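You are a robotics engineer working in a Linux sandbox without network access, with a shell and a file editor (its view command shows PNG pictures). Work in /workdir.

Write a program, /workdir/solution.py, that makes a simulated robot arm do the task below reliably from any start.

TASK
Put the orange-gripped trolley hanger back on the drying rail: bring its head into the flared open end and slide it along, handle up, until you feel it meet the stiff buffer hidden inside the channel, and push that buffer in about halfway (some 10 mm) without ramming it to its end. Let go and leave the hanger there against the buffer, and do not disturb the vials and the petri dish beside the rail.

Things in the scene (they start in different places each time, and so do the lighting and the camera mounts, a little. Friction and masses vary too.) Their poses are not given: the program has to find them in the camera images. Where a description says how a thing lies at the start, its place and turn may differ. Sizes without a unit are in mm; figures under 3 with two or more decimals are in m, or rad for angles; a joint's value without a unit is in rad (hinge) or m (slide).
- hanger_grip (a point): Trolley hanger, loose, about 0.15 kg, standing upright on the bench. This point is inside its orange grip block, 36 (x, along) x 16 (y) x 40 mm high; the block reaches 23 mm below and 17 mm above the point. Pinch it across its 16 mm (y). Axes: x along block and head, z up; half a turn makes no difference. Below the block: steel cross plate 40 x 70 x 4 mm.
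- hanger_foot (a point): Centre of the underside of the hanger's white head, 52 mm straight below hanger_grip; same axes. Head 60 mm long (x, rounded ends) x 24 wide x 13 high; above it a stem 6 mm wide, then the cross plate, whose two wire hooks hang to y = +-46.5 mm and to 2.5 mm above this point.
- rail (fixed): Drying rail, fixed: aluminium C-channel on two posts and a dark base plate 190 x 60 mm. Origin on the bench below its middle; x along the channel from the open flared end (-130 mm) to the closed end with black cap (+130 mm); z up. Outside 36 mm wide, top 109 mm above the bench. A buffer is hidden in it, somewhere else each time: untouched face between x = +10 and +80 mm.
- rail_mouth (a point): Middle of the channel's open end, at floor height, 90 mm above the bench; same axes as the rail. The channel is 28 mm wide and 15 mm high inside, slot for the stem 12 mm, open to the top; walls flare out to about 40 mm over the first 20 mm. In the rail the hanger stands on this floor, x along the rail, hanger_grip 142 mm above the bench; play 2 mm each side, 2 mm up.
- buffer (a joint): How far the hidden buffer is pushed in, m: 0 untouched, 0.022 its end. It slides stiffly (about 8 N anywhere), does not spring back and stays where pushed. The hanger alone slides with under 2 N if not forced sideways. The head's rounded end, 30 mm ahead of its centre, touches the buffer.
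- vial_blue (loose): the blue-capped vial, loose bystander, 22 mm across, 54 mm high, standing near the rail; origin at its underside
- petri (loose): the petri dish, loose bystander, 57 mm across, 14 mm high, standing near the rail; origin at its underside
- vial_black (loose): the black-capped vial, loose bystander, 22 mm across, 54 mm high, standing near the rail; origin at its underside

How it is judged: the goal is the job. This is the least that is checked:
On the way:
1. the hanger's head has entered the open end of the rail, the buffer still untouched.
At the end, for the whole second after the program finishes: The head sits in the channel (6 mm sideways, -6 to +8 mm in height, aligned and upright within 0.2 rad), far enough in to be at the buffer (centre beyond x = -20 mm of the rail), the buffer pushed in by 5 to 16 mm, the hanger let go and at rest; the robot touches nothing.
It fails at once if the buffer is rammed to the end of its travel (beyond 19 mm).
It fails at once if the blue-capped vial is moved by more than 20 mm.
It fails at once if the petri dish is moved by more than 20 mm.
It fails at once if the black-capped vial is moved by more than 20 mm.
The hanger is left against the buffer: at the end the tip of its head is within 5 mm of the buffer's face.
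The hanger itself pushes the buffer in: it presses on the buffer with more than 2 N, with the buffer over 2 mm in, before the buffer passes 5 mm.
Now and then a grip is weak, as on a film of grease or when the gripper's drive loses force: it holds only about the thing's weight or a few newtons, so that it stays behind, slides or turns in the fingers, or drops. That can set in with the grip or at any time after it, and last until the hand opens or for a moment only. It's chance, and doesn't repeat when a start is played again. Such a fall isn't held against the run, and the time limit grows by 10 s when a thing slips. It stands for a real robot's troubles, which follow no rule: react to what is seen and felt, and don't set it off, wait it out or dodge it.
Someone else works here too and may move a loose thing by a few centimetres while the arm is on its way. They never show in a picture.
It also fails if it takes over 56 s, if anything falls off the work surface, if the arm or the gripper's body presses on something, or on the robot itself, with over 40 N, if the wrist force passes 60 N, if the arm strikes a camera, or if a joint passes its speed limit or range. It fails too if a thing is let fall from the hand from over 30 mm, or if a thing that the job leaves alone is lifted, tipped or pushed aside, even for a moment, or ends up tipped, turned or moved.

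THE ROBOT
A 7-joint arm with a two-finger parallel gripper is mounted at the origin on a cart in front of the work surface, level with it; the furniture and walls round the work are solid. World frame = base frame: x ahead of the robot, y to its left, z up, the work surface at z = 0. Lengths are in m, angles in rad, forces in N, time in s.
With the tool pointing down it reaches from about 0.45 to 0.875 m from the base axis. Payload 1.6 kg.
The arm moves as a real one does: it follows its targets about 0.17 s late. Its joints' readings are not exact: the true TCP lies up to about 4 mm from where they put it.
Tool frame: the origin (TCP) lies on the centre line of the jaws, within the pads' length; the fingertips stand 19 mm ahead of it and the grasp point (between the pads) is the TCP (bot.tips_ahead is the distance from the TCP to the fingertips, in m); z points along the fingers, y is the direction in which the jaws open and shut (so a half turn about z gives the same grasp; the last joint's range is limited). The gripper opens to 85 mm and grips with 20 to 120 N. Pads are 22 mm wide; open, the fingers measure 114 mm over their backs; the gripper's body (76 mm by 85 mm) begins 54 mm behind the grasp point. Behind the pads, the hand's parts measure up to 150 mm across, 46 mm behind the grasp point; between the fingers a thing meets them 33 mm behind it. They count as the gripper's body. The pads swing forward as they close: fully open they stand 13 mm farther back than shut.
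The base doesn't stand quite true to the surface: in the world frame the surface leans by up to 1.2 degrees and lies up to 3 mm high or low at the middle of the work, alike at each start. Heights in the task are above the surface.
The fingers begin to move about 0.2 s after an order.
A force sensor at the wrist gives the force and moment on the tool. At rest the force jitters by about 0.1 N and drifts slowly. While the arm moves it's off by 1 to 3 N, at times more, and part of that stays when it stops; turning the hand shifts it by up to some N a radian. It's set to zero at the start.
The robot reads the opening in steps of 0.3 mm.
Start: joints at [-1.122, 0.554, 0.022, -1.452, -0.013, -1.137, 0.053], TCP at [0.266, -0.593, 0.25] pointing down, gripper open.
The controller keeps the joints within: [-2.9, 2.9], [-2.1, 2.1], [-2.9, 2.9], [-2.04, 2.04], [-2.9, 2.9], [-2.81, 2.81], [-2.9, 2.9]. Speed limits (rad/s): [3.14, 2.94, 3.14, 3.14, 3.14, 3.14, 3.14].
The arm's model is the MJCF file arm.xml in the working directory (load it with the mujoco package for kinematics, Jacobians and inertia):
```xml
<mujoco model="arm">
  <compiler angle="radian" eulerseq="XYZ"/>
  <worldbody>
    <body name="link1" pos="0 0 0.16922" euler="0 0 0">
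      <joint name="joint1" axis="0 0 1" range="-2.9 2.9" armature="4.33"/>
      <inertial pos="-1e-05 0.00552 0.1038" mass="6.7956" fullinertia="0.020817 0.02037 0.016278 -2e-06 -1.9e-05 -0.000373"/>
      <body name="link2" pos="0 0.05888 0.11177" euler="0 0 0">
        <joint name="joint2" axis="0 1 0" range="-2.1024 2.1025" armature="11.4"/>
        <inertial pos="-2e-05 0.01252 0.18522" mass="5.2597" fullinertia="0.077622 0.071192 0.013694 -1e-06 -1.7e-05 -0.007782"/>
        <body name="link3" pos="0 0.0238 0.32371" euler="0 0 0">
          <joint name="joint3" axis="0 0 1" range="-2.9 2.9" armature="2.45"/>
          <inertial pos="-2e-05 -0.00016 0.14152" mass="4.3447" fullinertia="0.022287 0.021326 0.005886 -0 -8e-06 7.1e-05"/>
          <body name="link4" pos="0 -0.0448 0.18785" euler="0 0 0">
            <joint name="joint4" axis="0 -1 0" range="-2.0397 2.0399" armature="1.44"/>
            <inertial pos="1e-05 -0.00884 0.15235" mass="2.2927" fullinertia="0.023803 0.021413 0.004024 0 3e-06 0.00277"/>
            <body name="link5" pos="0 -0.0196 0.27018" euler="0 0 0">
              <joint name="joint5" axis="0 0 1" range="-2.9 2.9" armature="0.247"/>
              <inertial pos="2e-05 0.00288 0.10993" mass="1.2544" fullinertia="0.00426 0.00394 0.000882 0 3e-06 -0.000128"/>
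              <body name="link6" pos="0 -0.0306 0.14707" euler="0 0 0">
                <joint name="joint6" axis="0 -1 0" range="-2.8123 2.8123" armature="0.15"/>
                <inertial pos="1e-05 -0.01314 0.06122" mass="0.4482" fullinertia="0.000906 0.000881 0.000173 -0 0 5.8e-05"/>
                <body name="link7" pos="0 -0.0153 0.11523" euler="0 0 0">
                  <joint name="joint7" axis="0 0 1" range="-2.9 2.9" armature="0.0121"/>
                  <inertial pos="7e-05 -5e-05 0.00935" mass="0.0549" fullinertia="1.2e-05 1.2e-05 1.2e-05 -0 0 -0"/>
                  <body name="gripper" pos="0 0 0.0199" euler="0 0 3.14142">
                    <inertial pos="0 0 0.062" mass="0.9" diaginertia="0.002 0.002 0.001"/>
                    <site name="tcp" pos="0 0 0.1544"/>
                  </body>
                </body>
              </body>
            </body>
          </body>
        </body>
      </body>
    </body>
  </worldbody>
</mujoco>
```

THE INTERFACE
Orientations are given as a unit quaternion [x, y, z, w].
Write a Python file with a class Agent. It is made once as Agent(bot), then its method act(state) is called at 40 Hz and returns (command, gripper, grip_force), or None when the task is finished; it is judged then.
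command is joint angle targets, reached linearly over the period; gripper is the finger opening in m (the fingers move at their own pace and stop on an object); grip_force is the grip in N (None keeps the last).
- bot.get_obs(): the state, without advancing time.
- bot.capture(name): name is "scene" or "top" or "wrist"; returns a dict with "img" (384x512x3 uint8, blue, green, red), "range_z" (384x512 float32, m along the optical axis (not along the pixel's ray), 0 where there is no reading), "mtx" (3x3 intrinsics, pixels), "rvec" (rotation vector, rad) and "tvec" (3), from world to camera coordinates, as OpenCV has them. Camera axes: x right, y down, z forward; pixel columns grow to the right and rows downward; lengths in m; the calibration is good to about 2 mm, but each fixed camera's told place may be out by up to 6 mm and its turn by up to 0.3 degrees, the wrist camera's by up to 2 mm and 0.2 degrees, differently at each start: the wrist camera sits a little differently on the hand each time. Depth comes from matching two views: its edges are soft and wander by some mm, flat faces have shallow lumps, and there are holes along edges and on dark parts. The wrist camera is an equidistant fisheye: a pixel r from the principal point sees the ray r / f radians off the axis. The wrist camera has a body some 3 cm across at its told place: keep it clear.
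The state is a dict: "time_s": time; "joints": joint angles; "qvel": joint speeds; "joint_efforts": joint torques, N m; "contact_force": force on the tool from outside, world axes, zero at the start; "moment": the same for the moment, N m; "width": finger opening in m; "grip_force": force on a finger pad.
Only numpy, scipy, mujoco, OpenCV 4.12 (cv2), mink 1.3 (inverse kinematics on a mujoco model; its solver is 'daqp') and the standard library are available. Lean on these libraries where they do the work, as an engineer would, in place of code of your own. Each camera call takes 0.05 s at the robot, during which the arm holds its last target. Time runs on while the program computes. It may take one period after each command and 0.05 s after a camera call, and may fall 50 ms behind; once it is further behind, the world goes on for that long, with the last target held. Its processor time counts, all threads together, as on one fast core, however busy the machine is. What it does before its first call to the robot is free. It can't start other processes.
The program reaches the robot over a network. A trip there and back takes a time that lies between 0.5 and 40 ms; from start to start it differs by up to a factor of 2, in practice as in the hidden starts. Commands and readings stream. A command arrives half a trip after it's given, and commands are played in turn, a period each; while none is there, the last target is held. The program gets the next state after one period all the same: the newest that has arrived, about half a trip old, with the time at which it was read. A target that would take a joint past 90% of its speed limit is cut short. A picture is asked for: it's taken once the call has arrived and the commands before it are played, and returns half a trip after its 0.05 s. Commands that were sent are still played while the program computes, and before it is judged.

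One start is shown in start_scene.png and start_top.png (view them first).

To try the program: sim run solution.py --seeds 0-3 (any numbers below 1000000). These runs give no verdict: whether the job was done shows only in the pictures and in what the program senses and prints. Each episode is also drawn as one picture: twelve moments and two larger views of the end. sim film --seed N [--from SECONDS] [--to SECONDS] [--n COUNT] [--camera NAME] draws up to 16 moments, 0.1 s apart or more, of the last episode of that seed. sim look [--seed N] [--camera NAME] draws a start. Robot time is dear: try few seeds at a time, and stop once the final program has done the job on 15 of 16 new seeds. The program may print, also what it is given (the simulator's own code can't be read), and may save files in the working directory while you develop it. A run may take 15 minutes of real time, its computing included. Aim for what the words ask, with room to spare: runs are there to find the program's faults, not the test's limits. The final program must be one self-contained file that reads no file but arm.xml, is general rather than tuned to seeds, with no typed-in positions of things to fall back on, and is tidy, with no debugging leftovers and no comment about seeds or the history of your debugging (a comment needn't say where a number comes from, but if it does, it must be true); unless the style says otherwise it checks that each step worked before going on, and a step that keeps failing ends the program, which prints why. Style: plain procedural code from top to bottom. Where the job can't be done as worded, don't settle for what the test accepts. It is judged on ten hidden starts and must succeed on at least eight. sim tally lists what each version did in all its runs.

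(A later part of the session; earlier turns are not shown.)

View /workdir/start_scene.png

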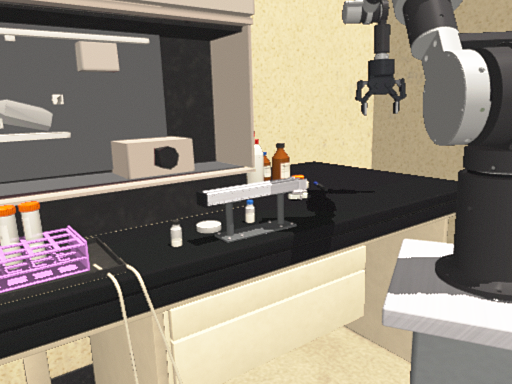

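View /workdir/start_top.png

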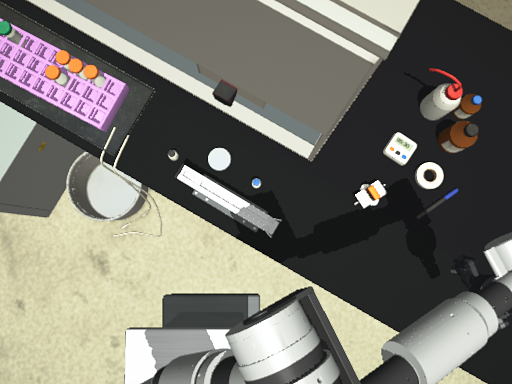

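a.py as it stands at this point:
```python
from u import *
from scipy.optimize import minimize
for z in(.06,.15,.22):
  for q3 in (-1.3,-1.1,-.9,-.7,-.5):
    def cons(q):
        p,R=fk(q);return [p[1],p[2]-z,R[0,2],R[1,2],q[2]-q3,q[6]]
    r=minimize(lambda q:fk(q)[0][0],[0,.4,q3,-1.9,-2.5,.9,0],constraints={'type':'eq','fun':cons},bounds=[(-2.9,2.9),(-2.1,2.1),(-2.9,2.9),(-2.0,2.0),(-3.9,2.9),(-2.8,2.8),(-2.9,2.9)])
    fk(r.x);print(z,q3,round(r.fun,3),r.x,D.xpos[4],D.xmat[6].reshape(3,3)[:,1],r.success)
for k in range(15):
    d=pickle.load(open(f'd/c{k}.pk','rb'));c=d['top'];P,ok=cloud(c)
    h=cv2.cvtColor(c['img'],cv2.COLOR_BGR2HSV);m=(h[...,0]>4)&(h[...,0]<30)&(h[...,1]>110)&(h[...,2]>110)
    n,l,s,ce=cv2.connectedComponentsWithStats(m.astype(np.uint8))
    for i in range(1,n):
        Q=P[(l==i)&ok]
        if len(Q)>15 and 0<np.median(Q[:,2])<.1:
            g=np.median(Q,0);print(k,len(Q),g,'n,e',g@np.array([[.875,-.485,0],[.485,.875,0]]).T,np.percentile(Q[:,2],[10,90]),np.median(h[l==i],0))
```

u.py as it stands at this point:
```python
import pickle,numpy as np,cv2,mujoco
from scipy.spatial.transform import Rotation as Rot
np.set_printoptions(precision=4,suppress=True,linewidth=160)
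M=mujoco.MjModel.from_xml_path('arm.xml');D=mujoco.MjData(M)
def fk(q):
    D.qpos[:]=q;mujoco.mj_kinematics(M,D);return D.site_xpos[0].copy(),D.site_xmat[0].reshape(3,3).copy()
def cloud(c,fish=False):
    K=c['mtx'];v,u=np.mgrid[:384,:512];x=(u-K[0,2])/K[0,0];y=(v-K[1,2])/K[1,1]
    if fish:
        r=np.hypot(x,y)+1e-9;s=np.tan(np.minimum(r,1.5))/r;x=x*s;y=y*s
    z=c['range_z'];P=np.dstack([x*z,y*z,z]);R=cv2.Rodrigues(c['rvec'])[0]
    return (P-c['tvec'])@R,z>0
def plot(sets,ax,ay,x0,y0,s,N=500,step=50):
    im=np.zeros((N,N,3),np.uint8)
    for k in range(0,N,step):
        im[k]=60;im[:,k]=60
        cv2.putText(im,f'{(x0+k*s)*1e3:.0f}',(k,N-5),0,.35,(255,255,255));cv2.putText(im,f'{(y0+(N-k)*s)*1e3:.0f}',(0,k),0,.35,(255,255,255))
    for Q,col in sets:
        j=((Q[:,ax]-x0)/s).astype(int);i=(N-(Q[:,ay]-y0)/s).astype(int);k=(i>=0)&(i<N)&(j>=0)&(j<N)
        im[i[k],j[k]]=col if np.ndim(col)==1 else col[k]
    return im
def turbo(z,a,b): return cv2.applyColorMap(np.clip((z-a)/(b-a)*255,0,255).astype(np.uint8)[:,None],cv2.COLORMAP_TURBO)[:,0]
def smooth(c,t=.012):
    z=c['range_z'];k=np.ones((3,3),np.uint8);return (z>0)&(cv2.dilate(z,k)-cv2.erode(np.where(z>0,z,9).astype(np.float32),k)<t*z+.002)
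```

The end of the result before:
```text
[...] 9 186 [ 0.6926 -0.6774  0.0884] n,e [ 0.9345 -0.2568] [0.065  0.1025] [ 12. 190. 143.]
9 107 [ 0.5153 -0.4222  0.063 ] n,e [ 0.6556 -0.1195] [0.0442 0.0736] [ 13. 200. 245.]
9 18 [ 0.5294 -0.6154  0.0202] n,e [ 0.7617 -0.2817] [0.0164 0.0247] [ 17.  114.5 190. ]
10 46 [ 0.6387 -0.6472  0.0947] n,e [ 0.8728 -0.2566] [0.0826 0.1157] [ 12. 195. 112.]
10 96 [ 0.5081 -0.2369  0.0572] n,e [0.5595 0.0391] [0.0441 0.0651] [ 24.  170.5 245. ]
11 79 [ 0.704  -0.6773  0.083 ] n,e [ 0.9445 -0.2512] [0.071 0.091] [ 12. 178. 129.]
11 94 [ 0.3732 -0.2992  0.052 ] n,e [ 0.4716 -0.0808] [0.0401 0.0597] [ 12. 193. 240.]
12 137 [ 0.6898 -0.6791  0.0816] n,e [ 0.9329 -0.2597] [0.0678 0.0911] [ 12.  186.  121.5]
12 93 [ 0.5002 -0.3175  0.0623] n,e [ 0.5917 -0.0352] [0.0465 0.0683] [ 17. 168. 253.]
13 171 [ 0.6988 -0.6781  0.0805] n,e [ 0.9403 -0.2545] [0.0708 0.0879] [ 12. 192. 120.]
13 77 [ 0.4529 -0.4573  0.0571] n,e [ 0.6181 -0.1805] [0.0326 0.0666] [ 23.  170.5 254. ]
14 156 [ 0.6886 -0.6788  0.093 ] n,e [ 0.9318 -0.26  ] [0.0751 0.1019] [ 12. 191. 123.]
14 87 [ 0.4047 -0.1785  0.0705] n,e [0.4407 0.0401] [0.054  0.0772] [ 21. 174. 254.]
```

```bash
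cd /workdir; cat > solution.py <<'E'
"""Hang the trolley hanger in the drying rail and push the buffer in halfway.

The job is the generator do_job() at the bottom; every `yield` is one control period.
Frames are 4x4 matrices. A "pose" is the vector [x, y, z, yaw, pitch, roll, swivel] of the
hand (angles zero when it points down; swivel is joint 3, which swings the elbow).
"""
from types import SimpleNamespace

import cv2
import mink
import mujoco
import numpy as np
from numpy.linalg import inv, norm
from scipy.optimize import least_squares
from scipy.spatial.transform import Rotation

DT = 0.025
OPEN = 0.040                # finger opening round the 16 mm block
GRIP_FORCE = 90.0
GRASP_ABOVE = 0.004         # TCP above the grip point, so that the tips miss the cross plate
HOVER = 0.065               # height of the hand above its grasp while it looks at the hanger
COMFORT = 0.015             # clearance beyond which the planner stops looking for more
TILTS = (0.0, -0.2, 0.2, -0.4, 0.4, -0.6, 0.6)
SWIVELS = (0.0, -0.3, 0.3, -0.6, 0.6, -0.9, 0.9)

# Places of the hanger's grip point in the rail's frame.
RIDE_Z = 0.143              # head midway between floor and lips
X_OUTSIDE = -0.178          # nose short of the mouth
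X_IN_FLARE = -0.145         # nose between the flared walls
X_INSIDE = -0.085           # head wholly in the channel
X_SEARCH = -0.028           # nose short of the nearest place of the buffer
X_LAST = 0.058              # nose past the farthest place of the buffer
PUSH = 0.0105
BUFFER_FORCE = 4.5          # between the hanger's own friction and the buffer's

# Shapes as boxes: centre, half sizes.
HANGER_BOXES = np.array([[0, 0, -0.003, 0.018, 0.008, 0.020],
                         [0, 0, -0.025, 0.020, 0.035, 0.002]])
RAIL_BOXES = np.array([[0.01, 0.012, 0.107, 0.12, 0.006, 0.002],
                       [0.01, -0.012, 0.107, 0.12, 0.006, 0.002],
                       [0.01, 0.016, 0.0975, 0.12, 0.002, 0.0115],
                       [0.01, -0.016, 0.0975, 0.12, 0.002, 0.0115],
                       [0.01, 0, 0.088, 0.12, 0.018, 0.002]])
RAIL_HULL = np.array([[0, 0, 0.099, 0.134, 0.024, 0.014], [0, 0, 0.045, 0.095, 0.018, 0.045]])

# Shapes as spheres: centre, radius.
LINK_SPHERES = {
    "link4": np.array([[0, -0.02, z, 0.052] for z in np.linspace(0.06, 0.30, 7)]),
    "link5": np.array([[0, 0, 0.06, 0.045], [0, 0.015, 0.10, 0.05]]),
    "link6": np.array([[0, y, 0, 0.05] for y in (-0.005, 0.02, 0.045, 0.07)]
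                      + [[0, -0.015, z, 0.034] for z in (0.04, 0.07, 0.10, 0.13)]),
}
HAND_SPHERES = np.array([[0, 0, -0.13, 0.047], [0, 0, -0.105, 0.047], [0, 0, -0.075, 0.036]]
                        + [[0, side * y, z, r] for side in (-1, 1) for y, z, r in (
                            (0.024, 0.008, 0.013), (0.026, -0.012, 0.015), (0.036, -0.034, 0.018),
                            (0.045, -0.054, 0.018), (0.053, -0.076, 0.019))])
HANGER_SPHERES = np.array([[x, 0, -0.045, 0.013] for x in (-0.018, 0, 0.018)]
                          + [[0, y, z, 0.007] for y in (-0.041, 0.041) for z in (-0.044, -0.028)]
                          + [[x, y, -0.025, 0.005] for x in (-0.017, 0.017) for y in (-0.032, 0.032)])

# The obstacle map: a grid over the robot's reach, sliced at these heights.
MAP_CELL, MAP_CORNER, MAP_SIZE = 0.004, np.array([-0.2, -1.0]), (350, 450)
MAP_LEVELS = np.array([0.09, 0.11, 0.13, 0.16, 0.2, 0.25, 0.32, 0.42, 1.2])

MODEL = mujoco.MjModel.from_xml_path("arm.xml")
CONFIG = mink.Configuration(MODEL)
HAND_TASK = mink.FrameTask("tcp", "site", position_cost=1.0, orientation_cost=0.3)
SWIVEL_TASK = mink.PostureTask(MODEL, cost=[0, 0, 0.1, 0, 0, 0, 0])
LIMITS = [mink.ConfigurationLimit(MODEL, min_distance_from_limits=0.03)]
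DOWN = np.diag([1.0, -1.0, -1.0, 1.0])


class Failure(Exception):
    """The job can't go on."""


class Setback(Exception):
    """A step went wrong, and the job is taken up again from wherever the hanger is."""


# ---------------------------------------------------------------- frames and kinematics

def frame(position=(0, 0, 0), rotvec=(0, 0, 0)):
    T = np.eye(4)
    T[:3, :3] = cv2.Rodrigues(np.array(rotvec, float))[0]
    T[:3, 3] = position
    return T


def apply(T, points):
    return points @ T[:3, :3].T + T[:3, 3]


def raised(T, height):
    return frame((0, 0, height)) @ T


def difference(A, B):
    """Distance and angle between two frames."""
    return norm(A[:3, 3] - B[:3, 3]), Rotation.from_matrix(A[:3, :3].T @ B[:3, :3]).magnitude()


def to_pose(T, swivel, near_yaw=None):
    """Pose of a hand frame; its yaw is the one nearest near_yaw, or the middle of joint 7's range."""
    yaw, pitch, roll = Rotation.from_matrix((T @ DOWN)[:3, :3]).as_euler("ZYX")
    if near_yaw is None:
        near_yaw = np.arctan2(T[1, 3], T[0, 3]) + 0.5 * swivel
    yaw = near_yaw + (yaw - near_yaw + np.pi) % (2 * np.pi) - np.pi
    return np.array([*T[:3, 3], yaw, pitch, roll, swivel])


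def to_frame(pose):
    return frame(pose[:3], Rotation.from_euler("ZYX", pose[3:6]).as_rotvec()) @ DOWN


def hand_frame(joints):
    CONFIG.update(joints)
    return CONFIG.get_transform_frame_to_world("tcp", "site").as_matrix()


def solve_ik(pose, guess=None):
    """Joint angles for a pose, or None if it is out of reach."""
    if guess is None:
        bearing, swivel = np.arctan2(pose[1], pose[0]), pose[6]
        guess = np.array([bearing - 0.7 * swivel, 0.6, swivel, -1.7, -0.6 * swivel, -0.9,
                          np.clip(bearing - pose[3] + 0.5 * swivel, -2.8, 2.8)])
    CONFIG.update(guess)
    HAND_TASK.set_target(mink.SE3.from_matrix(to_frame(pose)))
    SWIVEL_TASK.set_target(np.array([0, 0, pose[6], 0, 0, 0, 0]))
    for _ in range(10):
        step = mink.solve_ik(CONFIG, [HAND_TASK, SWIVEL_TASK], 1.0, "daqp", 1e-7, limits=LIMITS)
        size = np.abs(step).max()
        CONFIG.integrate_inplace(step / max(1.0, size / 0.4), 1.0)
        if size < 2e-3:
            break
    return CONFIG.q.copy() if norm(HAND_TASK.compute_error(CONFIG)) < 5e-4 else None


# ---------------------------------------------------------------- seeing

def take_view(rob, name, stride=1):
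    """One picture as world points, with masks of the valid ones and those away from depth edges."""
    shot = rob.bot.capture(name)
    depth, K = shot["range_z"], shot["mtx"]
    if name not in rob.rays:
        v, u = np.indices(depth.shape)
        x, y = (u - K[0, 2]) / K[0, 0], (v - K[1, 2]) / K[1, 1]
        r = np.hypot(x, y) + 1e-9
        spread = np.tan(r) / r if name == "wrist" else 1.0
        rob.rays[name] = np.dstack([x * spread, y * spread, np.ones_like(x)])
    step = cv2.morphologyEx(depth, cv2.MORPH_GRADIENT, np.ones((3, 3), np.uint8))
    camera = inv(frame(np.ravel(shot["tvec"]), np.ravel(shot["rvec"])))
    pick = np.s_[::stride, ::stride]
    depth = depth[pick]
    return SimpleNamespace(camera=camera, img=shot["img"][pick], valid=depth > 0,
                           flat=(depth > 0) & (step[pick] < 0.002 + 0.018 * depth),
                           points=apply(camera, rob.rays[name][pick] * depth[..., None]))


def wrist_view(rob, stride=2):
    """A wrist picture without the fingers, with the hand's frame at that moment."""
    view = take_view(rob, "wrist", stride)
    view.hand = view.camera @ inv(rob.camera_on_hand)
    x, y, z = np.moveaxis(apply(inv(view.hand), view.points), 2, 0)
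    fingers = (abs(x) < 0.016) & (abs(y) < 0.06) & (z < rob.bot.tips_ahead + 0.002)
    fingers &= abs(y) > rob.state["width"] / 2 - 0.004
    view.valid &= ~fingers & (z > -0.028)
    view.flat &= view.valid
    return view


def box_distance(points, boxes):
    """Signed distance of each point to the nearest box."""
    d = abs(points[:, None] - boxes[:, :3]) - boxes[:, 3:]
    return (norm(np.maximum(d, 0), axis=2) + np.minimum(d.max(axis=2), 0)).min(axis=1)


def fit_boxes(points, boxes, guess, free, reach):
    """Frame that lays the boxes on the points within `reach` of them, and the points that agree.

    `free` lists what may change: 0-2 shifts along the guess's axes, 3-5 turns about them.
    """
    local = apply(inv(guess), points)
    low, high = (boxes[:, :3] - boxes[:, 3:]).min(axis=0), (boxes[:, :3] + boxes[:, 3:]).max(axis=0)
    local = local[((local > low - reach) & (local < high + reach)).all(axis=1)]
    local = local[box_distance(local, boxes) < reach]
    if len(local) < 60:
        return guess, local[:0]
    sample = local[::len(local) // 500 + 1]

    def change(x):
        twist = np.zeros(6)
        twist[free] = x
        return frame(twist[:3] * 0.001, twist[3:] * 0.02)

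    def residuals(x):
        return np.r_[box_distance(apply(inv(change(x)), sample), boxes) * 1000, 0.05 * x]

    x = least_squares(residuals, np.zeros(len(free)), loss="cauchy", ftol=1e-3, max_nfev=25).x
    local = apply(inv(change(x)), local)
    return guess @ change(x), local[abs(box_distance(local, boxes)) < 0.002]


def fit_bench(view):
    """Frame of the work surface."""
    points = view.points[view.valid][::7]
    points = points[(abs(points[:, 2]) < 0.03) & (norm(points[:, :2], axis=1) > 0.4)]
    if len(points) < 300:
        raise Failure("the bench is not in view")
    A = np.c_[points[:, :2], np.ones(len(points))]
    a, b, c = least_squares(lambda x: A @ x - points[:, 2], np.zeros(3), loss="cauchy", f_scale=0.002).x
    return frame((0, 0, c), (b, -a, 0))


def long_axis(points):
    """Middle, heading and sizes of the smallest rectangle round the points, seen from above."""
    middle, sizes, degrees = cv2.minAreaRect(points[:, :2].astype(np.float32))
    return middle, np.radians(degrees + 90 * (sizes[1] > sizes[0])), max(sizes), min(sizes)


def blobs(mask, least):
    count, labels, stats, _ = cv2.connectedComponentsWithStats(mask.astype(np.uint8))
    return [labels == i for i in range(1, count) if stats[i, cv2.CC_STAT_AREA] >= least]


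def spot_rail(view, bench):
    """The long, narrow thing at the rail's height; its +x is the narrower end."""
    points = apply(inv(bench), view.points)
    level = view.valid & (points[..., 2] > 0.078) & (points[..., 2] < 0.125)
    for blob in blobs(cv2.morphologyEx(level.astype(np.uint8), cv2.MORPH_OPEN, np.ones((2, 2))), 400):
        middle, heading, length, width = long_axis(points[blob & level])
        if 0.23 < length < 0.30 and 0.025 < width < 0.065:
            local = apply(inv(frame((*middle, 0), (0, 0, heading))), points[blob & level])
            ends = [np.ptp(local[side * local[:, 0] > length / 2 - 0.02, 1]) for side in (-1, 1)]
            return bench @ frame((*middle, 0), (0, 0, heading + np.pi * (ends[1] > ends[0])))
    return None


def orange(view):
    hsv = cv2.cvtColor(np.ascontiguousarray(view.img), cv2.COLOR_BGR2HSV)
    return cv2.inRange(hsv, (4, 110, 90), (32, 255, 255)) > 0


def spot_hanger(view, bench, rail):
    """Rough frames of the orange things that are as large and stand as high as the grip block."""
    points = apply(inv(bench), view.points)
    found = []
    for blob in blobs(orange(view) & view.valid, 25):
        block = points[blob]
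        top = np.percentile(block[:, 2], 85)
        middle, heading, length, _ = long_axis(block[block[:, 2] > top - 0.018])
        around = points[view.valid & (norm(points[..., :2] - middle, axis=2) < 0.025), 2]
        guess = bench @ frame((*middle, top - 0.017), (0, 0, heading))
        over_rail = box_distance(apply(inv(rail), guess[None, :3, 3]), RAIL_HULL)[0] < 0.045
        stands = 0.015 < top < 0.085 or (over_rail and 0.12 < top < 0.18)
        if stands and 0.022 < length < 0.06 and len(around) and np.percentile(around, 95) < top + 0.02:
            found.append((len(block) * view.img[blob].max(axis=1).mean() ** 3, guess))
    return [guess for _, guess in sorted(found, key=lambda item: -item[0])]


def fit_hanger(view, guess):
    """The hanger's frame from a close view, or None unless both block and plate are seen there."""
    points = view.points[view.flat]
    hanger, agree = fit_boxes(points, HANGER_BOXES, guess, [0, 1, 2, 3, 4, 5], 0.009)
    if difference(hanger, guess)[0] > 0.003:
        hanger, agree = fit_boxes(points, HANGER_BOXES, hanger, [0, 1, 2, 3, 4, 5], 0.005)
    on_block = np.sum(agree[:, 2] > -0.018)
    on_plate = np.sum(abs(agree[:, 1]) > 0.012)
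    return hanger if min(on_block, on_plate) > 40 else None


def measure_hanger(rob, work, near):
    """The hanger's frame from the wrist camera, or None if it isn't to be seen round `near`."""
    view = wrist_view(rob, 1)
    for guess in spot_hanger(view, work.bench, work.rail):
        if difference(guess, near)[0] < 0.15:
            hanger = fit_hanger(view, guess)
            if hanger is not None:
                return hanger
    return None


# ---------------------------------------------------------------- planning

def map_obstacles(rob, views, bench, rail):
    """For each level, the distance over the ground to what reaches above it (not robot or rail)."""
    points = np.vstack([view.points[view.flat] for view in views])
    points = points[apply(inv(bench), points)[:, 2] > MAP_LEVELS[0]]
    tcp = hand_frame(rob.joints)[:3, 3]
    spine = np.vstack([CONFIG.data.xpos, tcp])
    for centre in np.vstack([spine, (spine[1:] + spine[:-1]) / 2]):
        points = points[((points - centre) ** 2).sum(axis=1) > 0.17 ** 2]
    points = points[box_distance(apply(inv(rail), points), RAIL_HULL) > 0.03]
    cells = ((points[:, :2] - MAP_CORNER) / MAP_CELL).astype(int)
    inside = ((cells >= 0) & (cells < MAP_SIZE)).all(axis=1)
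    slices = []
    for level in MAP_LEVELS[:-1]:
        hits = np.zeros(MAP_SIZE, np.float32)
        np.add.at(hits, tuple(cells[inside & (points[:, 2] > level)].T), 1)
        solid = (hits > 0) & (cv2.boxFilter(hits, -1, (3, 3), normalize=False) >= 6)
        slices.append(cv2.distanceTransform((~solid).astype(np.uint8), cv2.DIST_L2, 0) * MAP_CELL)
    return np.array(slices)


def clearance(work, joints, held=None):
    """Least gap between the obstacles and the arm, its camera and what it holds."""
    if joints is None:
        return -1.0
    hand = hand_frame(joints)
    parts = [(hand, HAND_SPHERES), (hand, work.camera_sphere)]
    for name, spheres in LINK_SPHERES.items():
        parts.append((CONFIG.get_transform_frame_to_world(name, "body").as_matrix(), spheres))
    if held is not None:
        parts.append((hand @ held, HANGER_SPHERES))
    centres = np.vstack([apply(T, spheres[:, :3]) for T, spheres in parts])
    radii = np.concatenate([spheres[:, 3] for _, spheres in parts])
    i, j = np.clip(((centres[:, :2] - MAP_CORNER) / MAP_CELL).astype(int), 0, np.subtract(MAP_SIZE, 1)).T
    above = np.maximum(centres[:, 2] - MAP_LEVELS[1:, None], 0)
    to_map = np.hypot(work.obstacles[:, i, j], above).min(axis=0)
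    to_rail = box_distance(apply(inv(work.rail), centres), RAIL_HULL)
    return (np.minimum(to_map, to_rail) - radii).min()


def best_swivel(work, hands):
    """The elbow swing that leaves most room at all these hand frames, as (clearance, swivel)."""
    best = (-1.0, 0.0)
    for swivel in SWIVELS:
        room, joints = COMFORT, None
        for hand in hands:
            joints = solve_ik(to_pose(hand, swivel), joints)
            if joints is None or abs(joints[2] - swivel) > 0.02 or joints[3] < -1.98 or abs(joints[6]) > 2.75:
                room = -1.0
            else:
                room = min(room, clearance(work, joints))
            if room <= best[0]:
                break
        if room > best[0]:
            best = (room, swivel)
        if room >= COMFORT:
            break
    return best


def in_rail(work, x, y=0.0, z=0.0):
    """The hanger's frame when it rides at x along the rail."""
    return work.rail @ frame((x, y, RIDE_Z + z))


def rail_swivel(work, held):
    return best_swivel(work, [in_rail(work, x) @ inv(held) for x in (X_OUTSIDE, X_INSIDE, X_LAST)])


def grasp_on(tilt):
    """The hand's frame in the hanger's: jaws across the block, tilted about their own axis."""
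    return frame((0, 0, GRASP_ABOVE), (0, tilt, 0)) @ DOWN


def plan_grasp(rob, work, hanger):
    """Choose the side, tilt and elbow swing of a grasp that has room both here and in the rail."""
    sides = [hanger, hanger @ frame(rotvec=(0, 0, np.pi))]
    sides.sort(key=lambda side: -side[:3, 0] @ to_frame(rob.pose)[:3, 0])
    if is_in_rail(work, hanger):
        sides = [side for side in sides if side[:3, 0] @ work.rail[:3, 0] > 0]
    best = SimpleNamespace(score=-np.inf, room=-1.0)
    for tilt in TILTS:
        penalty = 0.008 * abs(tilt)
        if best.score >= COMFORT - penalty:
            break
        if tilt not in work.rail_room:
            work.rail_room[tilt] = rail_swivel(work, inv(grasp_on(tilt)))[0]
        for side in sides:
            hand = side @ grasp_on(tilt)
            room, swivel = best_swivel(work, [hand, raised(hand, HOVER / 2), raised(hand, 0.09)])
            room = min(room, work.rail_room[tilt])
            if room - penalty > best.score + 0.001:
                best = SimpleNamespace(score=room - penalty, room=room, hand=hand, hanger=side, swivel=swivel)
    if best.room < -0.005:
        raise Failure("there is no room for the hand to grasp the hanger")
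    return best


def curve(start, bend, goal, s):
    return start + s * (goal - start) + 4 * s * (1 - s) * bend


def plan_route(rob, work, goal, held):
    """The bend of a curve to the goal that keeps clear of things, and the time to travel it."""
    wanted = min(COMFORT, clearance(work, rob.joints, held), clearance(work, solve_ik(goal), held)) - 0.002
    random = np.random.default_rng(0)
    best = SimpleNamespace(room=-1.0, bend=np.zeros(7))
    count = 8 + int(norm(goal[:3] - rob.pose[:3]) / 0.025 + abs(goal[3] - rob.pose[3]) / 0.25)
    for attempt in range(80):
        bend = best.bend + (attempt > 0) * random.normal(0, [0.025, 0.025, 0.015, 0.2, 0.06, 0, 0.2])
        bend[2] = abs(bend[2])
        if held is not None:
            bend[4] = 0
        path, room = [rob.joints], np.inf
        for s in np.arange(1, count + 1) / count:
            path.append(solve_ik(curve(rob.pose, bend, goal, s), path[-1]))
            room = min(room, clearance(work, path[-1], held))
            if room <= best.room:
                break
        if room > best.room:
            best = SimpleNamespace(room=room, bend=bend, path=path)
        if best.room >= wanted:
            break
    if best.room < min(wanted, 0.002) or best.room < -0.01:
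        raise Failure("there is no free way for the arm")
    length = norm(goal[:3] - rob.pose[:3]) + 2 * norm(best.bend[:3])
    turn = np.abs(np.diff(best.path, axis=0)).max() * count
    return best.bend, max(0.4 + length / (0.3 if held is None else 0.2), turn / 1.1)


def is_in_rail(work, hanger):
    x, y, z = (inv(work.rail) @ hanger)[:3, 3]
    return abs(x) < 0.135 and abs(y) < 0.008 and abs(z - RIDE_Z) < 0.008


# ---------------------------------------------------------------- moving

def report(rob, text):
    print(f"{rob.state['time_s']:5.1f} s: {text}")


def wait(seconds):
    for _ in range(round(seconds / DT)):
        yield


def force(rob, periods=2):
    return np.mean(rob.forces[-periods:], axis=0)


def command(rob, pose):
    joints = solve_ik(pose, rob.joints)
    if joints is None:
        raise Failure("the arm was sent out of its reach")
    rob.pose, rob.joints = pose, joints


def check_width(rob):
    if rob.width == 0 and rob.state["width"] < 0.010:
        raise Setback("the hanger is not between the fingers")


def move(rob, goal, seconds, bend=0.0, force_limit=20.0):
    """Go smoothly to a pose. Stop and return False if the force changes by more than the limit."""
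    start, rest = rob.pose, force(rob, 4)
    for t in np.linspace(0, 1, round(seconds / DT) + 1)[1:]:
        command(rob, curve(start, bend, goal, t ** 3 * (10 - 15 * t + 6 * t * t)))
        yield
        check_width(rob)
        if norm(force(rob) - rest) > force_limit:
            command(rob, to_pose(hand_frame(rob.state["joints"]), rob.state["joints"][2], rob.pose[3]))
            return False
    return True


def shift(rob, hand, seconds, force_limit=20.0):
    """A short straight move to a hand frame."""
    return (yield from move(rob, to_pose(hand, rob.pose[6], rob.pose[3]), seconds, force_limit=force_limit))


def travel(rob, work, hand, swivel, held=None):
    """Go round the obstacles to a hand frame, and let the arm settle there."""
    goal = to_pose(hand, swivel)
    bend, seconds = plan_route(rob, work, goal, held)
    if not (yield from move(rob, goal, seconds, bend, force_limit=25.0)):
        raise Failure("the hand ran into something on its way")
    yield from wait(0.25)


def let_go(rob):
    """Open the fingers and lift them clear of the block."""
    rob.width = OPEN
    for _ in range(60):
        yield
        if rob.state["width"] > OPEN - 0.006:
            break
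    else:
        raise Failure("the fingers don't open")
    yield from shift(rob, raised(to_frame(rob.pose), HOVER), 0.8)
    yield from wait(0.2)


# ---------------------------------------------------------------- the steps of the job

def look_round(rob):
    """Find the bench, the rail and the obstacles, roughly, with the fixed cameras."""
    rob.camera_on_hand = inv(hand_frame(rob.joints)) @ take_view(rob, "wrist", 8).camera
    for _ in range(3):
        top = take_view(rob, "top")
        bench = fit_bench(top)
        rail = spot_rail(top, bench)
        hangers = [] if rail is None else spot_hanger(top, bench, rail)
        if hangers:
            obstacles = map_obstacles(rob, [top, take_view(rob, "scene")], bench, rail)
            return SimpleNamespace(bench=bench, rail=rail, hanger=hangers[0], obstacles=obstacles,
                                   camera_sphere=np.array([[*rob.camera_on_hand[:3, 3], 0.028]]),
                                   rail_room={}, held=None, touch_x=None, slipped=False)
        yield
    raise Failure("the top camera doesn't show both rail and hanger")


def survey_rail(rob, work):
    """Measure the whole rail, and which end is open, with the wrist camera turned across it."""
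    outward = np.sign(work.rail[:2, 1] @ work.rail[:2, 3])
    across = work.rail @ frame(rotvec=(0, 0, outward * np.pi / 2))
    for height in (0.21, 0.24, 0.19):
        hands = [across @ frame((-back, 0, height)) @ DOWN for back in (0.05, 0.075, 0.03, 0.1)]
        (_, swivel), hand = max(((best_swivel(work, [hand]), hand) for hand in hands), key=lambda o: o[0][0])
        yield from travel(rob, work, hand, swivel)
        view = wrist_view(rob, 1)
        bench = fit_bench(view)
        rail = spot_rail(view, bench)
        if rail is not None:
            rail, agree = fit_boxes(view.points[view.flat], RAIL_BOXES, rail, [1, 2, 4, 5], 0.006)
            if len(agree) > 1500:
                work.bench, work.rail = bench, rail
                return
    raise Failure("the wrist camera doesn't find the rail")


def search_hanger(rob, work):
    """Look for a hanger that isn't where it was thought to be."""
    report(rob, "searching for the hanger")
    for name in ("wrist", "top", "scene", "home"):
        if name == "home":
            yield from travel(rob, work, to_frame(rob.home), rob.home[6])
        view = wrist_view(rob) if name == "wrist" else take_view(rob, name.replace("home", "top"))
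        for guess in spot_hanger(view, work.bench, work.rail):
            if difference(guess, work.hanger)[0] < 0.25:
                return guess
    raise Failure("the hanger is nowhere to be seen")


def pick_up(rob, work):
    """Hover over the hanger until it is measured where the hand expects it, then grasp it."""
    for _ in range(6):
        grasp = plan_grasp(rob, work, work.hanger)
        yield from travel(rob, work, raised(grasp.hand, HOVER), grasp.swivel)
        hanger = measure_hanger(rob, work, work.hanger)
        if hanger is None:
            work.hanger = yield from search_hanger(rob, work)
            continue
        if hanger[:3, 2] @ work.bench[:3, 2] < 0.95:
            raise Failure("the hanger has fallen over")
        work.hanger = hanger
        grasp = plan_grasp(rob, work, hanger)
        distance, angle = difference(raised(grasp.hand, HOVER), to_frame(rob.pose))
        if distance > 0.015 or angle > 0.3:
            continue
        yield from travel(rob, work, raised(grasp.hand, HOVER * 0.65), grasp.swivel)
        hanger = fit_hanger(wrist_view(rob), grasp.hanger)
        if hanger is None or difference(hanger, grasp.hanger)[0] > 0.004:
            continue
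        hand = hanger @ inv(grasp.hanger) @ grasp.hand
        arrived = yield from shift(rob, hand, 0.9, force_limit=7.0)
        yield from wait(0.2)
        hanger = fit_hanger(wrist_view(rob), hanger)
        if arrived and hanger is not None and difference(hanger @ inv(grasp.hanger) @ grasp.hand, hand)[0] < 0.004:
            break
        yield from let_go(rob)
    else:
        raise Failure("the hand can't be placed round the hanger's grip")

    work.hanger, work.place, work.place_swivel = hanger, hanger, grasp.swivel
    work.free_force = force(rob, 4)
    rob.width = 0.0
    yield from wait(0.8)
    check_width(rob)
    view = wrist_view(rob)
    hanger = fit_hanger(view, hanger)
    if hanger is None or abs(rob.state["width"] - 0.016) > 0.004:
        raise Setback("the fingers didn't close across the block")
    work.held, work.slipped = inv(view.hand) @ hanger, False


def look_at_grip(rob, work):
    """Measure the hanger in the hand; return the view and its frame there. Notes if it has slipped."""
    view = wrist_view(rob)
    hanger = fit_hanger(view, view.hand @ work.held)
    if hanger is None:
        raise Setback("the hanger has slid out of the grasp")
    work.hanger, held = hanger, inv(view.hand) @ hanger
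    distance, angle = difference(held, work.held)
    if distance > 0.002 or angle > 0.07:
        report(rob, f"the hanger slipped by {distance * 1000:.1f} mm and {angle:.2f} rad")
        work.slipped = True
    return view, held


def carry_to_mouth(rob, work):
    """Lift the hanger to the channel's height and bring it before the open end."""
    hand = to_frame(rob.pose)
    height = RIDE_Z - (inv(work.rail) @ work.hanger)[2, 3]
    for lift, seconds in ((0.012, 0.4), (height, 0.9)):
        if not (yield from shift(rob, raised(hand, lift), seconds, force_limit=12.0)):
            raise Setback("the hanger caught on something as it was lifted")
        yield from wait(0.15)
        look_at_grip(rob, work)
        if work.slipped:
            raise Setback("the grip is too weak to lift the hanger")
    _, swivel = rail_swivel(work, work.held)
    yield from travel(rob, work, in_rail(work, X_OUTSIDE) @ inv(work.held), swivel, work.held)


def line_up(rob, work, x, seconds):
    """Measure hanger and channel in one picture, so that the camera's errors cancel, and go to x."""
    view, work.held = look_at_grip(rob, work)
    rail, agree = fit_boxes(view.points[view.flat], RAIL_BOXES, work.rail, [1, 2], 0.006)
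    if len(agree) > 100:
        work.rail = rail
    return (yield from shift(rob, in_rail(work, x) @ inv(work.held), seconds, force_limit=7.0))


def ride_x(work, hand):
    """How far along the rail the hanger is, with the hand at this frame."""
    return (inv(work.rail) @ hand @ work.held)[0, 3]


def glide(rob, work, to_x, speed, stop_force, watch=False):
    """Slide the hanger along the channel, giving way sideways and in height.

    Stops early and returns where the hanger was when the resistance rose by stop_force; else None.
    With `watch` it also looks at the grip every few mm, and stops when that has slipped.
    """
    start, axes = to_frame(rob.pose), work.rail[:3, :3]
    length = to_x - ride_x(work, start)
    offset, velocity, looked = np.zeros(3), 0.0, 0.0
    drag, places = [-force(rob, 4) @ axes[:, 0]] * 8, []
    settle = round(0.25 / DT)
    while settle > 0:
        left = abs(length - offset[0])
        velocity = min(speed, velocity + 0.2 * DT, np.sqrt(0.4 * left), left / DT)
        settle -= left < 1e-5
        offset[0] += np.sign(length) * velocity * DT
        side = ((force(rob) - work.free_force) @ axes)[1:]
        offset[1:] += np.clip(side - np.clip(side, -2.5, 2.5), -15, 15) * 1.5e-4 * DT
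        command(rob, to_pose(frame(axes @ offset) @ start, rob.pose[6], rob.pose[3]))
        yield
        check_width(rob)
        drag.append(-force(rob) @ axes[:, 0])
        places.append(ride_x(work, hand_frame(rob.state["joints"])))
        rise = np.array(drag[8:]) - np.median(drag[-40:-6])
        if rise[-1] > stop_force:
            offset[0] -= ride_x(work, to_frame(rob.pose)) - places[-1]
            command(rob, to_pose(frame(axes @ offset) @ start, rob.pose[6], rob.pose[3]))
            return places[-1]
        if watch and offset[0] - looked > 0.009:
            looked = offset[0]
            look_at_grip(rob, work)
            if work.slipped:
                break
    return None


def enter_rail(rob, work):
    """Thread the head through the flare into the channel; back out and try again if it catches."""
    for _ in range(3):
        yield from line_up(rob, work, X_OUTSIDE + 0.008, 0.5)
        yield from wait(0.2)
        work.free_force = force(rob, 4)
        if (yield from line_up(rob, work, X_IN_FLARE, 0.8)):
            yield from wait(0.2)
            yield from line_up(rob, work, X_IN_FLARE, 0.2)
            if (yield from glide(rob, work, X_INSIDE, 0.04, 7.0)) is None:
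                look_at_grip(rob, work)
                if is_in_rail(work, work.hanger) and ride_x(work, to_frame(rob.pose)) > X_INSIDE - 0.02:
                    return
        report(rob, "the head caught at the mouth")
        yield from glide(rob, work, X_OUTSIDE, 0.05, np.inf)
    raise Failure("the head doesn't go into the channel")


def require_grip(rob, work):
    _, held = look_at_grip(rob, work)
    if work.slipped:
        raise Setback("the grip doesn't hold")
    return held


def feel_for_buffer(rob, work):
    """Slide on until the buffer resists, and note where the hanger was then."""
    require_grip(rob, work)
    touch_x = None
    if ride_x(work, to_frame(rob.pose)) < X_SEARCH - 0.005:
        if (yield from glide(rob, work, X_SEARCH, 0.05, 9.0)) is not None:
            raise Setback("the hanger jammed before it could be at the buffer")
        require_grip(rob, work)
    touch_x = yield from glide(rob, work, X_LAST, 0.02, BUFFER_FORCE, watch=True)
    yield from wait(0.25)
    view, held = look_at_grip(rob, work)
    if touch_x is not None:
        seen_x = (inv(work.rail) @ work.hanger)[0, 3]
        work.touch_x = min(touch_x, seen_x)
        report(rob, f"met the buffer with the hanger at x = {work.touch_x * 1000:.1f} mm")
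    if work.slipped:
        raise Setback("the grip doesn't hold")
    if touch_x is None:
        raise Failure("no buffer was felt along the channel")


def push_buffer(rob, work):
    """Push on from the first touch, and confirm by easing off that it was against the buffer."""
    goal = work.touch_x + PUSH
    for _ in range(3):
        held = require_grip(rob, work)
        left = goal - (inv(work.rail) @ work.hanger)[0, 3]
        if left < 0.0015:
            break
        if (yield from glide(rob, work, ride_x(work, hand_frame(rob.state["joints"])) + left, 0.012, 18.0)) is not None:
            raise Failure("the buffer is far stiffer than it should be")
    else:
        raise Setback("the hanger doesn't advance")
    loaded = force(rob, 4)
    yield from glide(rob, work, ride_x(work, to_frame(rob.pose)) - 0.001, 0.01, np.inf)
    report(rob, f"eased off by {(force(rob, 4) - loaded) @ work.rail[:3, 0]:.1f} N")


def put_down(rob, work):
    """After a setback: leave the hanger standing in the rail or on the bench, and free the hand."""
    hand = to_frame(rob.pose)
    if rob.width == 0 and rob.state["width"] > 0.010 and work.held is not None and not is_in_rail(work, work.hanger):
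        rob.width = 1e-6
        place = work.place @ inv(work.held)
        if norm((hand - place)[:2, 3]) > 0.01:
            yield from travel(rob, work, raised(place, 0.09), work.place_swivel, work.held)
        yield from shift(rob, place, 2.0, force_limit=4.0)
        work.hanger = work.place
    elif work.held is not None and not is_in_rail(work, work.hanger):
        work.hanger = hand @ work.held
    work.held = None
    yield from let_go(rob)


def do_job(rob):
    rob.joints = rob.state["joints"].copy()
    rob.home = rob.pose = to_pose(hand_frame(rob.joints), rob.joints[2])
    work = yield from look_round(rob)
    yield from survey_rail(rob, work)
    for _ in range(4):
        try:
            yield from pick_up(rob, work)
            report(rob, "grasped the hanger")
            if not is_in_rail(work, work.hanger):
                yield from carry_to_mouth(rob, work)
                yield from enter_rail(rob, work)
                report(rob, "the head is in the channel")
            if work.touch_x is None:
                yield from feel_for_buffer(rob, work)
            yield from push_buffer(rob, work)
            yield from let_go(rob)
            hanger = measure_hanger(rob, work, work.hanger)
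            pushed = (inv(work.rail) @ hanger)[0, 3] - work.touch_x
            report(rob, f"done: the hanger stands {pushed * 1000:.1f} mm past its first touch of the buffer")
            return
        except Setback as setback:
            report(rob, setback)
            yield from put_down(rob, work)
    raise Failure("too many setbacks")


class Agent:
    def __init__(self, bot):
        self.rob = SimpleNamespace(bot=bot, rays={}, forces=[], width=OPEN)
        self.job = do_job(self.rob)

    def act(self, state):
        rob = self.rob
        rob.state = state
        rob.forces.append(np.array(state["contact_force"]))
        try:
            next(self.job)
        except StopIteration:
            return None
        except Failure as failure:
            report(rob, f"giving up: {failure}")
            return None
        return rob.joints, rob.width, GRIP_FORCE
E
cat > off.py <<'E'
from u import *
import solution as S,time
from types import SimpleNamespace as N
def load(k):
    d=pickle.load(open(f'd/c{k}.pk','rb'))
    rob=N(bot=N(capture=lambda n:d[n],tips_ahead=.019),rays={},forces=[],state=d['st'],joints=d['st']['joints'])
    rob.pose=S.to_pose(S.hand_frame(rob.joints),rob.joints[2])
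    try: next(S.look_round(rob))
    except StopIteration as e: return rob,e.value
def go(rob,w,hand,sw,held=None):
    g=S.to_pose(hand,sw);t=time.process_time();b,T=S.plan_route(rob,w,g,held)
    q=rob.joints;c=1
    for s in np.linspace(0,1,50):q=S.solve_ik(S.curve(rob.pose,b,g,s),q);c=min(c,S.clearance(w,q,held))
    rob.pose,rob.joints=g,q;return f'[{c*1e3:.0f}mm T{T:.1f} cpu{time.process_time()-t:.1f}]'
def chain(rob,w):
    o=[]
    outward=np.sign(w.rail[:2,1]@w.rail[:2,3]);ac=w.rail@S.frame(rotvec=(0,0,outward*np.pi/2))
    hands=[ac@S.frame((-b,0,.21))@S.DOWN for b in(.05,.075,.03,.1)]
    (c,sw),h=max(((S.best_swivel(w,[h]),h) for h in hands),key=lambda o:o[0][0]);o+=[f'survey {c*1e3:.0f} {sw}',go(rob,w,h,sw)]
    t=time.process_time();g=S.plan_grasp(rob,w,w.hanger);held=np.linalg.inv(g.hand)@g.hanger
    o+=[f'grasp {g.room*1e3:.0f} sw{g.swivel} tilt{S.to_pose(g.hand,0)[4]:.1f} cpu{time.process_time()-t:.1f}',go(rob,w,S.raised(g.hand,.065),g.swivel)]
    S.command(rob,S.to_pose(S.raised(g.hand,.09),g.swivel))
    c,sw=S.rail_swivel(w,held);o+=[f'rail {c*1e3:.0f} {sw}',go(rob,w,S.in_rail(w,S.X_OUTSIDE)@np.linalg.inv(held),sw,held)]
    return ' '.join(o)
if __name__=='__main__':
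  ims=[]
  for k in range(15):
    t=time.process_time();rob,w=load(k);t=time.process_time()-t
    if w.rail[1,0]<0:w.rail=w.rail@S.frame(rotvec=(0,0,np.pi))
    try:r=chain(rob,w)
    except S.Failure as e:r=e
    print(k,round(t,2),w.hanger[:3,3],r)
    if k<6:ims.append(cv2.resize(cv2.applyColorMap(((w.obstacles==0).sum(0)*31).astype(np.uint8),cv2.COLORMAP_TURBO)[::-1,::-1],None,fx=1.2,fy=1.2))
  cv2.imwrite('m.png',np.vstack([np.hstack(ims[:3]),np.hstack(ims[3:])]))
E
OMP_NUM_THREADS=1 OPENBLAS_NUM_THREADS=1 python off.py
```

View /workdir/m.png

```text
0 0.24 [ 0.3447 -0.4223  0.0508] there is no free way for the arm
1 0.22 [ 0.4373 -0.3769  0.0469] survey 15 0.0 [30mm T2.9 cpu0.1] grasp 13 sw0.6 tilt0.0 cpu0.1 [20mm T2.6 cpu0.1] rail 13 -0.3 [13mm T4.9 cpu0.1]
2 0.2 [ 0.5083 -0.3233  0.0537] there is no free way for the arm
3 0.2 [ 0.4956 -0.2223  0.0515] survey 15 -0.6 [44mm T2.3 cpu0.0] grasp 11 sw-0.3 tilt0.2 cpu0.1 [13mm T2.8 cpu0.1] rail 13 -0.6 [12mm T5.0 cpu0.2]
4 0.2 [ 0.4877 -0.1318  0.0531] survey 15 0.0 [17mm T2.7 cpu0.0] grasp 11 sw0.0 tilt-0.2 cpu0.1 [13mm T3.0 cpu0.0] rail 13 -0.6 [4mm T0.5 cpu0.0]
5 0.22 [ 0.3815 -0.2652  0.0557] there is no room for the hand to grasp the hanger
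6 0.22 [ 0.3121 -0.3614  0.045 ] survey 15 0.0 [19mm T2.9 cpu0.0] grasp 13 sw-0.6 tilt0.0 cpu0.0 [44mm T2.2 cpu0.0] rail 13 -0.6 [13mm T1.9 cpu0.0]
7 0.22 [ 0.4573 -0.2852  0.056 ] survey 15 -0.6 [52mm T2.3 cpu0.0] grasp 14 sw0.0 tilt-0.4 cpu0.1 [18mm T2.5 cpu0.0] rail 14 -0.6 [13mm T0.9 cpu0.0]
8 0.21 [ 0.4441 -0.2802  0.0541] survey 15 -0.6 [53mm T2.1 cpu0.0] grasp 13 sw0.0 tilt-0.4 cpu0.1 [12mm T2.5 cpu0.1] rail 14 -0.3 [5mm T0.7 cpu0.0]
9 0.21 [ 0.5169 -0.4231  0.056 ] there is no free way for the arm
10 0.22 [ 0.5098 -0.2371  0.047 ] there is no room for the hand to grasp the hanger
11 0.21 [ 0.3744 -0.3006  0.0413] survey 15 -0.9 [62mm T2.2 cpu0.0] grasp 13 sw-0.6 tilt-0.0 cpu0.0 [16mm T1.5 cpu0.0] rail 13 -0.6 [13mm T1.8 cpu0.0]
12 0.22 [ 0.5024 -0.3174  0.0504] there is no room for the hand to grasp the hanger
13 0.22 [ 0.4524 -0.4561  0.0483] survey 15 0.0 [15mm T3.0 cpu0.0] grasp 13 sw0.0 tilt-0.0 cpu0.0 [14mm T3.6 cpu0.2] rail 13 -0.6 [13mm T2.9 cpu0.1]
14 0.21 [ 0.4061 -0.177   0.0595] survey 15 0.0 [26mm T2.6 cpu0.1] grasp 10 sw-0.9 tilt-0.2 cpu0.1 [11mm T3.6 cpu0.1] rail 13 0.3 [6mm T1.2 cpu0.0]
```

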